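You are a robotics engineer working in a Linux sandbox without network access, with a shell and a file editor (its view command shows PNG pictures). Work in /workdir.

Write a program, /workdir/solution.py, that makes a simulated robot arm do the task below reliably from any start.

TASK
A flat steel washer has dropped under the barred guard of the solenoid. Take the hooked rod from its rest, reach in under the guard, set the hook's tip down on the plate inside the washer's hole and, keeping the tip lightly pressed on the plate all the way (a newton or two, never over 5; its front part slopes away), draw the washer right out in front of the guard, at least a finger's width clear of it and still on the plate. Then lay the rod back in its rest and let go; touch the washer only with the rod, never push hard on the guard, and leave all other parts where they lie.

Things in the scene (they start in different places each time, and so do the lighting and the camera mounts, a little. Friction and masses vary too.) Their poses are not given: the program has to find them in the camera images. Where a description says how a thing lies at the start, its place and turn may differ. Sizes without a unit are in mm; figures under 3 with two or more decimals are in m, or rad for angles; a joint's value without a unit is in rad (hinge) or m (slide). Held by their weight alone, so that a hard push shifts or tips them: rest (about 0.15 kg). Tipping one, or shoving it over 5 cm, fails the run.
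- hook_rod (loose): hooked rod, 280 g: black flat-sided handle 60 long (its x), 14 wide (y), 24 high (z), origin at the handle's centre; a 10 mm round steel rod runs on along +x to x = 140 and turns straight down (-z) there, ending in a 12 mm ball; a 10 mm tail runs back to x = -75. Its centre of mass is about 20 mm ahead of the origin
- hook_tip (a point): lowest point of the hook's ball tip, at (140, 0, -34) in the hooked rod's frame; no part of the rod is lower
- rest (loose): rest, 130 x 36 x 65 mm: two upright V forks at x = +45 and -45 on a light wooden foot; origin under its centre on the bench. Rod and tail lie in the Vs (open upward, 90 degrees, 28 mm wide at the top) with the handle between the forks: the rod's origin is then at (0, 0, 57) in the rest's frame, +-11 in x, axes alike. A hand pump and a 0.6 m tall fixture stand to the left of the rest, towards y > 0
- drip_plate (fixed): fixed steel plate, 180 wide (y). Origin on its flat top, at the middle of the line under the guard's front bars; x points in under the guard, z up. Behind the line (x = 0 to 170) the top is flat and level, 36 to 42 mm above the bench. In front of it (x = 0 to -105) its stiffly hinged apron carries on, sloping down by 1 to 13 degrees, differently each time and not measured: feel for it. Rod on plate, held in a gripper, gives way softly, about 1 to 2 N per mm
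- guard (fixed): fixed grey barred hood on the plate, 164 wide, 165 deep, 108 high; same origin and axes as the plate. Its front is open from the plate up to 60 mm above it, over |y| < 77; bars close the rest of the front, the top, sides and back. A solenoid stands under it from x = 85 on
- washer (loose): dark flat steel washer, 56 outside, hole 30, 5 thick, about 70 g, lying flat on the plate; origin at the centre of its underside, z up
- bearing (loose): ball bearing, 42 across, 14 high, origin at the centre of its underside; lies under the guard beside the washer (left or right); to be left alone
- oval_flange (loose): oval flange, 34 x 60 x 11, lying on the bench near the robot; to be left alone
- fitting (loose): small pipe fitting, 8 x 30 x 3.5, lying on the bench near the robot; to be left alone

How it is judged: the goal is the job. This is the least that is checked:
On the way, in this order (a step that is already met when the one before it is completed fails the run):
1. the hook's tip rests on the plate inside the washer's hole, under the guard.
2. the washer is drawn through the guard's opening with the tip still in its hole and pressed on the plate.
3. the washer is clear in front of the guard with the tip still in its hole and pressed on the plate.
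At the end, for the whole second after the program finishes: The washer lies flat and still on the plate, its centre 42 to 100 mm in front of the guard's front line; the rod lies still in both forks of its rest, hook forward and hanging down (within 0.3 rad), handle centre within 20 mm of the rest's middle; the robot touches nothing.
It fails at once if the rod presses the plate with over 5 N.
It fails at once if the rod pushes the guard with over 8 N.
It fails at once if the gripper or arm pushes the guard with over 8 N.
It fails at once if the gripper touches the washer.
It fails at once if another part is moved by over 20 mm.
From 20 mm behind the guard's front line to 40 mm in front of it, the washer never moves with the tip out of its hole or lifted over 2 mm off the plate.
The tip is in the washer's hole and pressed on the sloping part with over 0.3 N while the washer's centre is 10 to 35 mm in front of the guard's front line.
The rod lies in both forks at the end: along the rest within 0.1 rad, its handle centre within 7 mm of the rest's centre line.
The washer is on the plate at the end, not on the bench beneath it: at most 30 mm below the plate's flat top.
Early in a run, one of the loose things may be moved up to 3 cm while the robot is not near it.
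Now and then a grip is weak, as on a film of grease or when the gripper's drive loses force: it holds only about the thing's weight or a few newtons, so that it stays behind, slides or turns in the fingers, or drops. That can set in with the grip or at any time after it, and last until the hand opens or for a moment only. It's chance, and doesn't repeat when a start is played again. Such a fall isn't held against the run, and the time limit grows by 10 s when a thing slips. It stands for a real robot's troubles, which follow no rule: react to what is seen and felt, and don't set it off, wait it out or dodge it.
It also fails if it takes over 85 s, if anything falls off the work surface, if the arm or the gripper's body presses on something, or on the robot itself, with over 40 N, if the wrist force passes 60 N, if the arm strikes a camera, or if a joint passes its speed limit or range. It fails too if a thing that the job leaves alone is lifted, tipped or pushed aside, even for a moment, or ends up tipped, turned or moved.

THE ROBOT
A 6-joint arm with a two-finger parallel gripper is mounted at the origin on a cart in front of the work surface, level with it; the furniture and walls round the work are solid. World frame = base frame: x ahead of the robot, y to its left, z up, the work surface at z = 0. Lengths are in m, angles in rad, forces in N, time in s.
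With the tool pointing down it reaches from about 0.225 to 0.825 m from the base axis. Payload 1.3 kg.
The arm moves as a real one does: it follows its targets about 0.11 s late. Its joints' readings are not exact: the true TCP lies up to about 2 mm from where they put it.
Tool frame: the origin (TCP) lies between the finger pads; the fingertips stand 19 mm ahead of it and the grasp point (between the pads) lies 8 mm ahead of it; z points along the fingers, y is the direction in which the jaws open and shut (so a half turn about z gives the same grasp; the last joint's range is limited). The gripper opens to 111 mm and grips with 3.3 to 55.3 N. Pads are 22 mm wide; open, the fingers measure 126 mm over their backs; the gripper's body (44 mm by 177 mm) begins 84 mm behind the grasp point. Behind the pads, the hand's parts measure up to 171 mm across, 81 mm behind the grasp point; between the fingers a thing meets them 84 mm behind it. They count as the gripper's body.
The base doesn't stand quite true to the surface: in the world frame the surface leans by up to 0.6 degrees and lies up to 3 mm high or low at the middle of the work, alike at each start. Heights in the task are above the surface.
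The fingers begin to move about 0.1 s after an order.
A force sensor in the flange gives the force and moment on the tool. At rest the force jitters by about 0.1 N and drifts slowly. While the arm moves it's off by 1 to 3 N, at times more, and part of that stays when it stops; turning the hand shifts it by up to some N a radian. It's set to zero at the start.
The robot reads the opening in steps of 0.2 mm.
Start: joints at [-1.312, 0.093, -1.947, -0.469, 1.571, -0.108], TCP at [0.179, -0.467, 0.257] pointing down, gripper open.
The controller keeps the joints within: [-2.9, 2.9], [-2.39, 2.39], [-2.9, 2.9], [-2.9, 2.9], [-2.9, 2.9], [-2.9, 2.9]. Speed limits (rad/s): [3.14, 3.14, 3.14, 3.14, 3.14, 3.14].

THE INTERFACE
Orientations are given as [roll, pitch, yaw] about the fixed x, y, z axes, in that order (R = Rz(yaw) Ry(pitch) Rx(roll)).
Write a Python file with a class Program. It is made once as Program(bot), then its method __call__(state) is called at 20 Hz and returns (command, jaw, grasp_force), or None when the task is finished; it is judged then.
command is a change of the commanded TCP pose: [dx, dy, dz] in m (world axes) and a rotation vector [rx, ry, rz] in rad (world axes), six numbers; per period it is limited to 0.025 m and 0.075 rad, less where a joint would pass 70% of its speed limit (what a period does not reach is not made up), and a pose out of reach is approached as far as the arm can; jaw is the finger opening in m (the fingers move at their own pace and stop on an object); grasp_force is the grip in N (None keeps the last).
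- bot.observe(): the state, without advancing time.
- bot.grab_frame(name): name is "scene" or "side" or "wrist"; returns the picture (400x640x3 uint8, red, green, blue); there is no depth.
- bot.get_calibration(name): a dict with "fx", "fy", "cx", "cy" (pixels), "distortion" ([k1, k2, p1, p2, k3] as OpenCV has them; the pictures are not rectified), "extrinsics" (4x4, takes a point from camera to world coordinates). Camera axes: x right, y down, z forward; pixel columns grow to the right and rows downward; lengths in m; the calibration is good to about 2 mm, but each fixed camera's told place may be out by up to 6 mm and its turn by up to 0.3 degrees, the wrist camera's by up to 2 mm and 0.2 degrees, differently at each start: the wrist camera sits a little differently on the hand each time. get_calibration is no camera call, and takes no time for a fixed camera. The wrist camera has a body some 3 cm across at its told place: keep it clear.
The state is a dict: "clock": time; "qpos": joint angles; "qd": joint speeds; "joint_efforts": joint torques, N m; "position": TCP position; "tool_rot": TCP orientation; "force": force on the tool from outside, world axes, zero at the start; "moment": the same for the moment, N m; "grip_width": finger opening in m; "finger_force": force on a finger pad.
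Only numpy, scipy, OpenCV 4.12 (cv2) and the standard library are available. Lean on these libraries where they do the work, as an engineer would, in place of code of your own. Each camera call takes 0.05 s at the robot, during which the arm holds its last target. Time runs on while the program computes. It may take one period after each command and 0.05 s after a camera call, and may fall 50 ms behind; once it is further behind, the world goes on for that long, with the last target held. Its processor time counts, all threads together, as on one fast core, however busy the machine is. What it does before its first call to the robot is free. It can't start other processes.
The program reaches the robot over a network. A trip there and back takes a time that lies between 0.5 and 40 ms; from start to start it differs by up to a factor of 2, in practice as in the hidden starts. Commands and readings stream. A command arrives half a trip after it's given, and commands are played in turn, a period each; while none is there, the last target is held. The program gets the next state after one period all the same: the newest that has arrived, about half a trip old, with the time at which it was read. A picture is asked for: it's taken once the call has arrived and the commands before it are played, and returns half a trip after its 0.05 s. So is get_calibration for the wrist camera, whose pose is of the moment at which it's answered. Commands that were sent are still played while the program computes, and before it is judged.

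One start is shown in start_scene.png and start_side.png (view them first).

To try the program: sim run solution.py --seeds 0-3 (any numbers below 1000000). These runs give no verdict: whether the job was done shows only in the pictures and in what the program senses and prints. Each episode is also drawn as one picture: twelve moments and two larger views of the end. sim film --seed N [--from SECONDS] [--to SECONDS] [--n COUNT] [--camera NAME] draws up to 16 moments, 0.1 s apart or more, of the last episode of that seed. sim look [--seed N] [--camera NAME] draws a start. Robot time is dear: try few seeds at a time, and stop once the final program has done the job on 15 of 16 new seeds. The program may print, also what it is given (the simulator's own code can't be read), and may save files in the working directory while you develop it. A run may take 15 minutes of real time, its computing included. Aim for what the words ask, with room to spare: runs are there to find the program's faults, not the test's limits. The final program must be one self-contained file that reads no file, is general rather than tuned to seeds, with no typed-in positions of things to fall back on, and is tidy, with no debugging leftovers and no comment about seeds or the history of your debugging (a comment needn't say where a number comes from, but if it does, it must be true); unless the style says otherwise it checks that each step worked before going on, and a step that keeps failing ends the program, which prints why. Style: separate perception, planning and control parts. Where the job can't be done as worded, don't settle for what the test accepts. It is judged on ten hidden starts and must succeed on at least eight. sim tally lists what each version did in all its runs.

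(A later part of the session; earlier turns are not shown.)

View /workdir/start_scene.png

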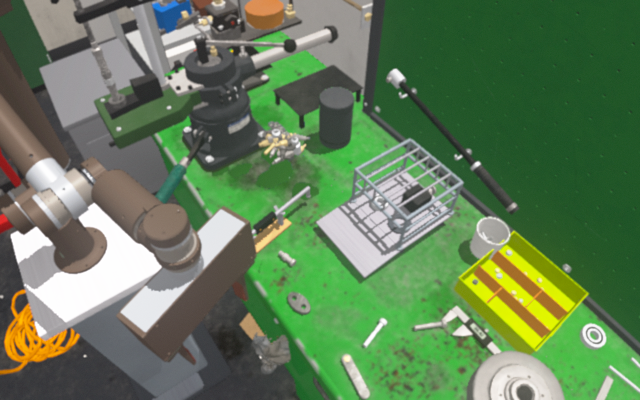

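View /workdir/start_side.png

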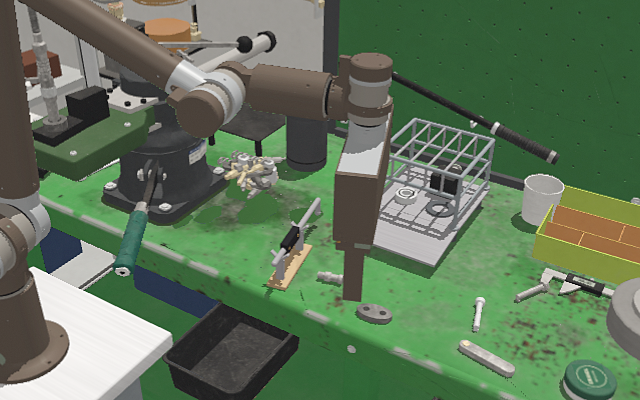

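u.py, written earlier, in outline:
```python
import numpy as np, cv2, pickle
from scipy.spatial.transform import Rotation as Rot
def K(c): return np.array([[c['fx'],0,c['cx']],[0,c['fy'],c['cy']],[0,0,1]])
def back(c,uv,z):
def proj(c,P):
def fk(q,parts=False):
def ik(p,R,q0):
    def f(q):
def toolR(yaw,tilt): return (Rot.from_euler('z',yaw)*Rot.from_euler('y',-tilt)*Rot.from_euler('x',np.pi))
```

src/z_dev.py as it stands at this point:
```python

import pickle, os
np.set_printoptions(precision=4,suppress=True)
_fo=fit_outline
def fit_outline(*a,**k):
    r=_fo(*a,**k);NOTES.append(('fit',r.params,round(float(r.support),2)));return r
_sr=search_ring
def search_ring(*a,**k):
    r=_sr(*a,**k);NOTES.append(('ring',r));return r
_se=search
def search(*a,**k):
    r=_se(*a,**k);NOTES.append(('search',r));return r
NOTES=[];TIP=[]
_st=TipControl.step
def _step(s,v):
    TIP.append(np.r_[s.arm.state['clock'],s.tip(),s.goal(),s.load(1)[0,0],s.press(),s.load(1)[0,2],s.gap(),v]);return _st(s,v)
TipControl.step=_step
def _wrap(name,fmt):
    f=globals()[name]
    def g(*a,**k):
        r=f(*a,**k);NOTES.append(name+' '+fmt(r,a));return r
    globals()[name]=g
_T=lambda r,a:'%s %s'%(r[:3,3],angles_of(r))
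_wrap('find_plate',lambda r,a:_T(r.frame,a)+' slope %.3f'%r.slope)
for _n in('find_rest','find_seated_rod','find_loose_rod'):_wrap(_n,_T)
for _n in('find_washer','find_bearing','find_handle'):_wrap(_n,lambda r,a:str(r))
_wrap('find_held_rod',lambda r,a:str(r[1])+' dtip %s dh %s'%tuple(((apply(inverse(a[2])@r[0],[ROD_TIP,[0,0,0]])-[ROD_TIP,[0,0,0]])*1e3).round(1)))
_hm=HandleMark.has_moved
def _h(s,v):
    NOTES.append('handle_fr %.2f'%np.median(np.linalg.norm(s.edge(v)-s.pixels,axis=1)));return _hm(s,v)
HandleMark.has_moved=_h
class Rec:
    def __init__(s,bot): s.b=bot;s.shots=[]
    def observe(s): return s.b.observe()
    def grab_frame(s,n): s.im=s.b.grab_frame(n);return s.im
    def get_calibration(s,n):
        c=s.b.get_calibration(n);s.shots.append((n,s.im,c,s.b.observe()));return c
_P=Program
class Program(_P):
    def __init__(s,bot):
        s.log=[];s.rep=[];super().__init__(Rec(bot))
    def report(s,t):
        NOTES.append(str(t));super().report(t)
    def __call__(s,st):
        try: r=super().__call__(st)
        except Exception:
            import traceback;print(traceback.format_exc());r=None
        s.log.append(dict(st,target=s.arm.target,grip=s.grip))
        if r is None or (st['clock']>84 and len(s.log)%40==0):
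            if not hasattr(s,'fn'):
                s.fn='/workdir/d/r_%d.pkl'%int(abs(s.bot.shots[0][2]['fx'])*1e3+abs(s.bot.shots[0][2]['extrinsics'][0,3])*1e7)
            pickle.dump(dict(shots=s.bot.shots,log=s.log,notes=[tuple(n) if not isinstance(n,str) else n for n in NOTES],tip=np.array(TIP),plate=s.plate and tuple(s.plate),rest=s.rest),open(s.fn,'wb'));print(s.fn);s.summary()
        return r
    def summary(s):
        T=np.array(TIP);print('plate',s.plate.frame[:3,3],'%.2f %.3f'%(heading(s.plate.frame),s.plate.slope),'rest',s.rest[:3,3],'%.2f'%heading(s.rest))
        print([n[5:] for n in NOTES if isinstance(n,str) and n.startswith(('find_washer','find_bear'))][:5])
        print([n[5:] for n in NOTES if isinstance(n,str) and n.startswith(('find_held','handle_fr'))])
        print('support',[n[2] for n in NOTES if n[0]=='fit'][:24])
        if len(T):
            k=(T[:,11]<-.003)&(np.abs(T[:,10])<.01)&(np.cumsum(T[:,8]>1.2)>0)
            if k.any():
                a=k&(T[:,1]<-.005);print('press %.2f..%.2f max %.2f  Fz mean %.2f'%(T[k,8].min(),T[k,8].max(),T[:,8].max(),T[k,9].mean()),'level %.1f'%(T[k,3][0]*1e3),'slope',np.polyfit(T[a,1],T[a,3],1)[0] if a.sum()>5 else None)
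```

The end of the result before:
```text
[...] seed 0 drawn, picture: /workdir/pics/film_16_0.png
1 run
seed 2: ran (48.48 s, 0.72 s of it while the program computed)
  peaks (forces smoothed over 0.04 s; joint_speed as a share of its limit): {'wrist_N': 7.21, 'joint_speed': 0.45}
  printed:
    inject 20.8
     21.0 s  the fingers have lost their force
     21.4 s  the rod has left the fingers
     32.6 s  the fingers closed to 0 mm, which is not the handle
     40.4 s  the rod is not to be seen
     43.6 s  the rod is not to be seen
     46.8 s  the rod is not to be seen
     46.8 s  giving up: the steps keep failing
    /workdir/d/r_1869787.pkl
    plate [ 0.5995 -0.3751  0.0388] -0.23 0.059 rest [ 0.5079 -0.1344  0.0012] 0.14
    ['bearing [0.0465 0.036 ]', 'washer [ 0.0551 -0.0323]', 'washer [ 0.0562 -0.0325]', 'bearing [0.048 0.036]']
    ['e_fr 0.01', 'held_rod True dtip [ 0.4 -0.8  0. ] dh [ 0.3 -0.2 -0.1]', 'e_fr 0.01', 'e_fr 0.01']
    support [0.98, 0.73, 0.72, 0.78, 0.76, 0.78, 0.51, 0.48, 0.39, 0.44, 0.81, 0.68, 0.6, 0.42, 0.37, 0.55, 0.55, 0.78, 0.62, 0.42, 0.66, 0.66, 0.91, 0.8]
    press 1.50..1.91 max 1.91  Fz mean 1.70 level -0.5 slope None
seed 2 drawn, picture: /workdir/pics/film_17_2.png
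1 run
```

View /workdir/pics/film_16_0.png

View /workdir/pics/film_17_2.png

```bash
cd /workdir; sed -i 's/;print(s.fn);s.summary()/\n            if r is None: print(s.fn);s.summary()/' src/z_dev.py; sed -i "s/NOTES.append(name+' '+fmt(r,a))/NOTES.append(name+' '+fmt(r,a)+' @%.1f'%CLK[0])/; s/^NOTES=\[\]/CLK=[0];NOTES=[]/; s/        try: r=super().__call__(st)/        CLK[0]=st['clock']\n        try: r=super().__call__(st)/" src/z_dev.py; cp d/r_1916367.pkl d/dropA.pkl; cp d/r_1869787.pkl d/dropB.pkl; cat > sh.py <<'E'
from u import *
import sys
d=pickle.load(open(sys.argv[1],'rb'));a,b=float(sys.argv[2]),float(sys.argv[3])
for n in d['notes']:
    if isinstance(n,str) and not n.startswith(('handle_fr','find_bear')): print(n)
im=[]
for i,x in enumerate(d['shots']):
    if a<x[3]['clock']<b:
        m=x[1][:,:,::-1].copy();cv2.putText(m,'%d: %.1f'%(i,x[3]['clock']),(5,25),0,.8,(0,255,255),2);im.append(cv2.resize(m,None,fx=.75,fy=.75,interpolation=cv2.INTER_AREA))
while len(im)%4: im.append(im[0]*0)
cv2.imwrite(sys.argv[4],np.vstack([np.hstack(im[i:i+4]) for i in range(0,len(im),4)]))
E
python3 sh.py d/dropA.pkl 11 75 d/m.png; echo; python3 sh.py d/dropB.pkl 20 50 d/m2.png
```

View /workdir/d/m.png

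View /workdir/d/m2.png

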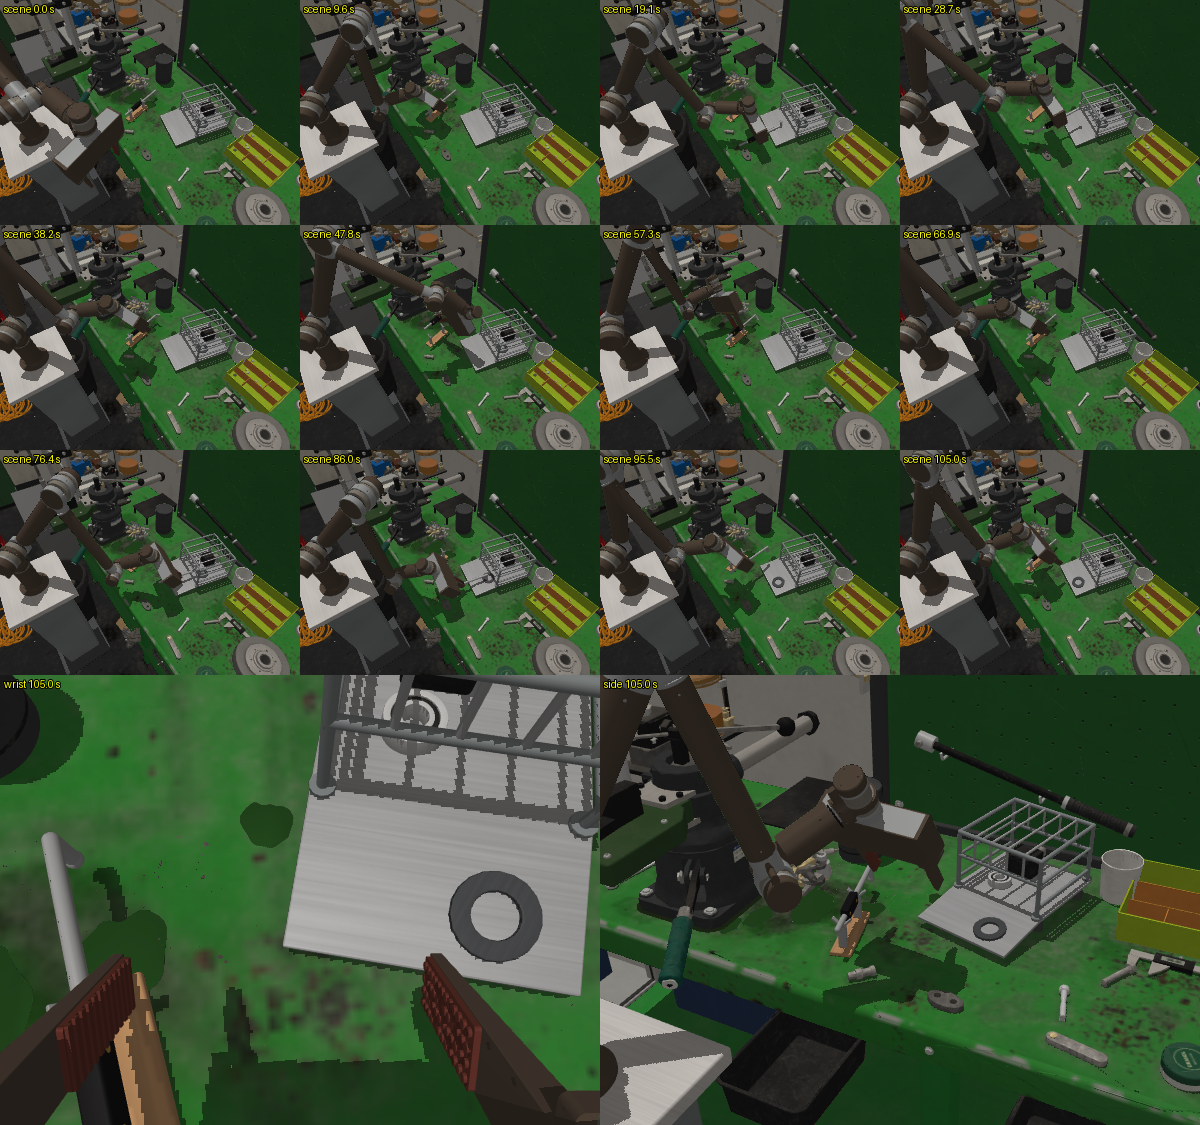

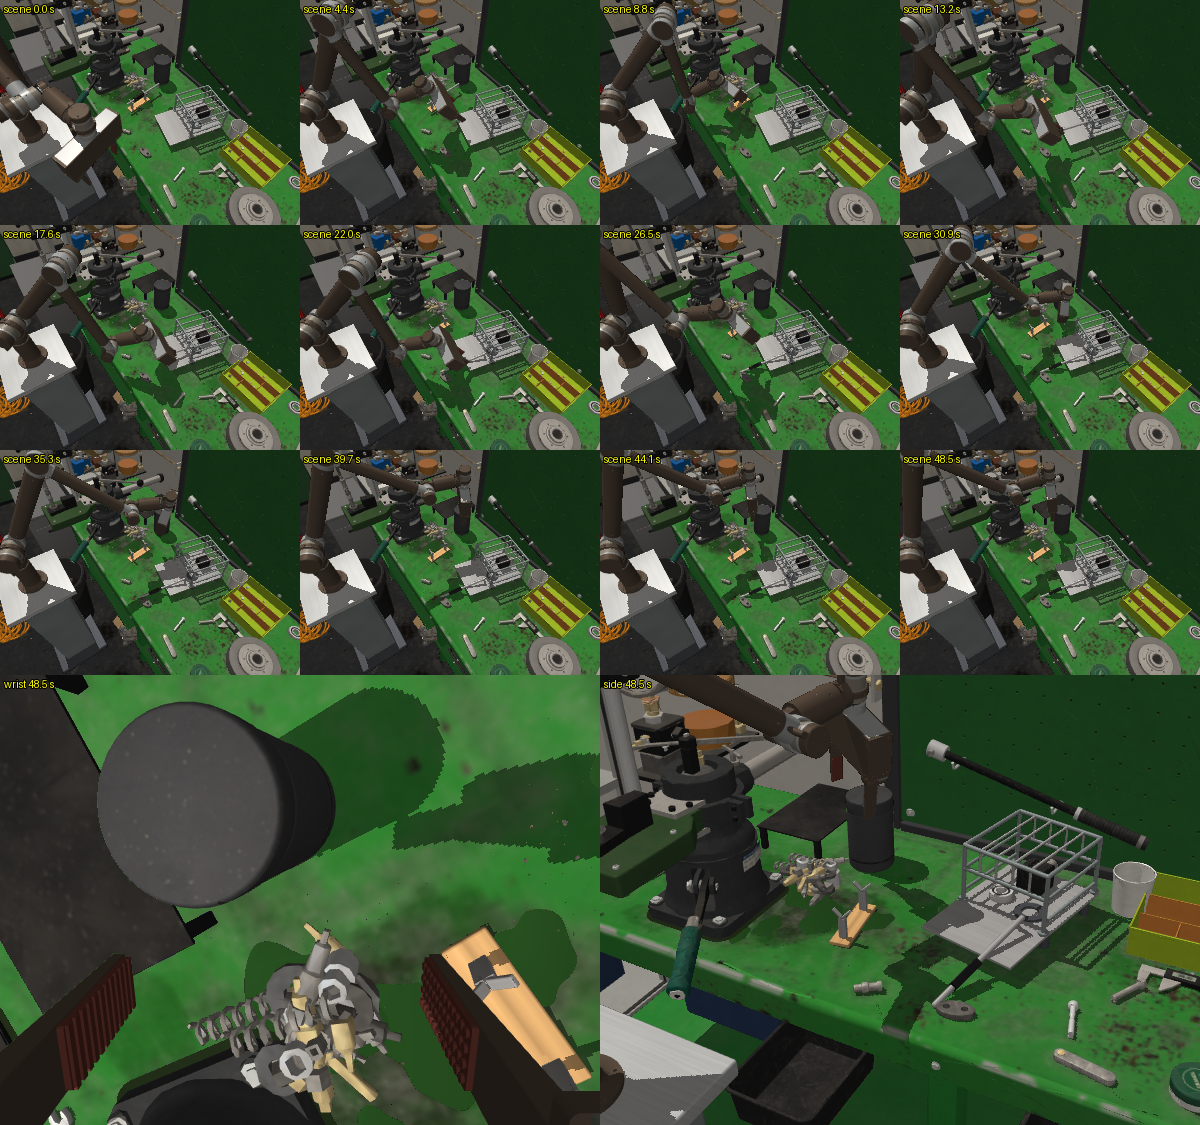

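```text
find_plate [ 0.6142 -0.3765  0.0353] [ 0.      0.     -0.2506] slope 0.170
find_washer [ 0.0538 -0.0331]
find_rest [ 0.4616 -0.1729  0.0014] [0.     0.     0.2367]
find_seated_rod [ 0.4612 -0.1735  0.0573] [-0.0201  0.0003  0.2371]
find_held_rod True dtip [ 0.2 -0.9  0.2] dh [ 0.3 -0.7  0.7]
the fingers have lost their force
the rod has left the fingers
find_handle (array([ 0.4393, -0.3522,  0.01  ]), np.float64(-0.30000000000000027))
find_loose_rod [ 0.438  -0.3503  0.0139] [ 3.1354 -0.1323 -0.1803]
the rod has left the fingers
find_handle (array([ 0.4349, -0.3473,  0.01  ]), np.float64(-0.10000000000000031))
find_loose_rod [ 0.4338 -0.3473  0.0151] [-3.1357 -0.1304 -0.1774]
find_rest [ 0.4618 -0.1728  0.0014] [0.     0.     0.2402]
find_held_rod False dtip [1.6 1.3 0.8] dh [ 1.1  1.3 -1.6]
find_rest [ 0.4616 -0.1733  0.0019] [0.     0.     0.2432]
find_seated_rod [ 0.4624 -0.1735  0.0572] [-2.1461 -0.0002  0.2412]
find_held_rod False dtip [  2.5 -23.5  -1.9] dh [ 3.4 -7.5 -1.9]
find_rest [ 0.4611 -0.1728  0.0022] [0.     0.     0.2515]
find_seated_rod [ 0.4622 -0.1729  0.0569] [-0.723   0.      0.2503]
find_held_rod False dtip [-0.  -0.5 -3.5] dh [ 1.1 -0.5  0.9]
find_rest [ 0.4626 -0.1734  0.0051] [0.     0.     0.2576]
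find_seated_rod [ 0.4639 -0.1733  0.0603] [0.0095 0.0164 0.2566]
find_held_rod True dtip [ 0.9 -1.1 -0.4] dh [ 0.8 -1.  -1.1]
find_washer [ 0.0546 -0.0335]
find_washer [-0.0457 -0.0346]
find_washer [-0.0457 -0.0346]
find_washer [-0.0633 -0.0348]
find_washer [-0.0633 -0.0348]
find_washer [-0.0641 -0.0344]
find_rest [ 0.463  -0.1744  0.0051] [0.     0.     0.2606]
find_held_rod True dtip [ 0.2 -0.9 -1.7] dh [ 0.2 -0.8 -1.4]

find_plate [ 0.5995 -0.3751  0.0388] [ 0.      0.     -0.2315] slope 0.059
find_washer [ 0.0551 -0.0323]
find_rest [ 0.5079 -0.1344  0.0012] [0.     0.     0.1448]
find_seated_rod [ 0.5108 -0.1342  0.0558] [0.0091 0.0001 0.1424]
find_held_rod True dtip [ 0.4 -0.8  0. ] dh [ 0.3 -0.2 -0.1]
find_washer [ 0.0562 -0.0325]
the fingers have lost their force
the rod has left the fingers
find_handle (array([ 0.4425, -0.3787,  0.01  ]), np.float64(-0.30000000000000027))
find_loose_rod [ 0.4424 -0.3786  0.0222] [-0.6218  0.2937  2.8247]
the fingers closed to 0 mm, which is not the handle
find_handle (array([ 0.4344, -0.3786,  0.04  ]), np.float64(-0.10000000000000031))
the rod is not to be seen
find_handle (array([ 0.4344, -0.3786,  0.04  ]), np.float64(-0.10000000000000031))
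the rod is not to be seen
find_handle (array([ 0.4344, -0.3786,  0.04  ]), np.float64(-0.10000000000000031))
the rod is not to be seen
giving up: the steps keep failing
```

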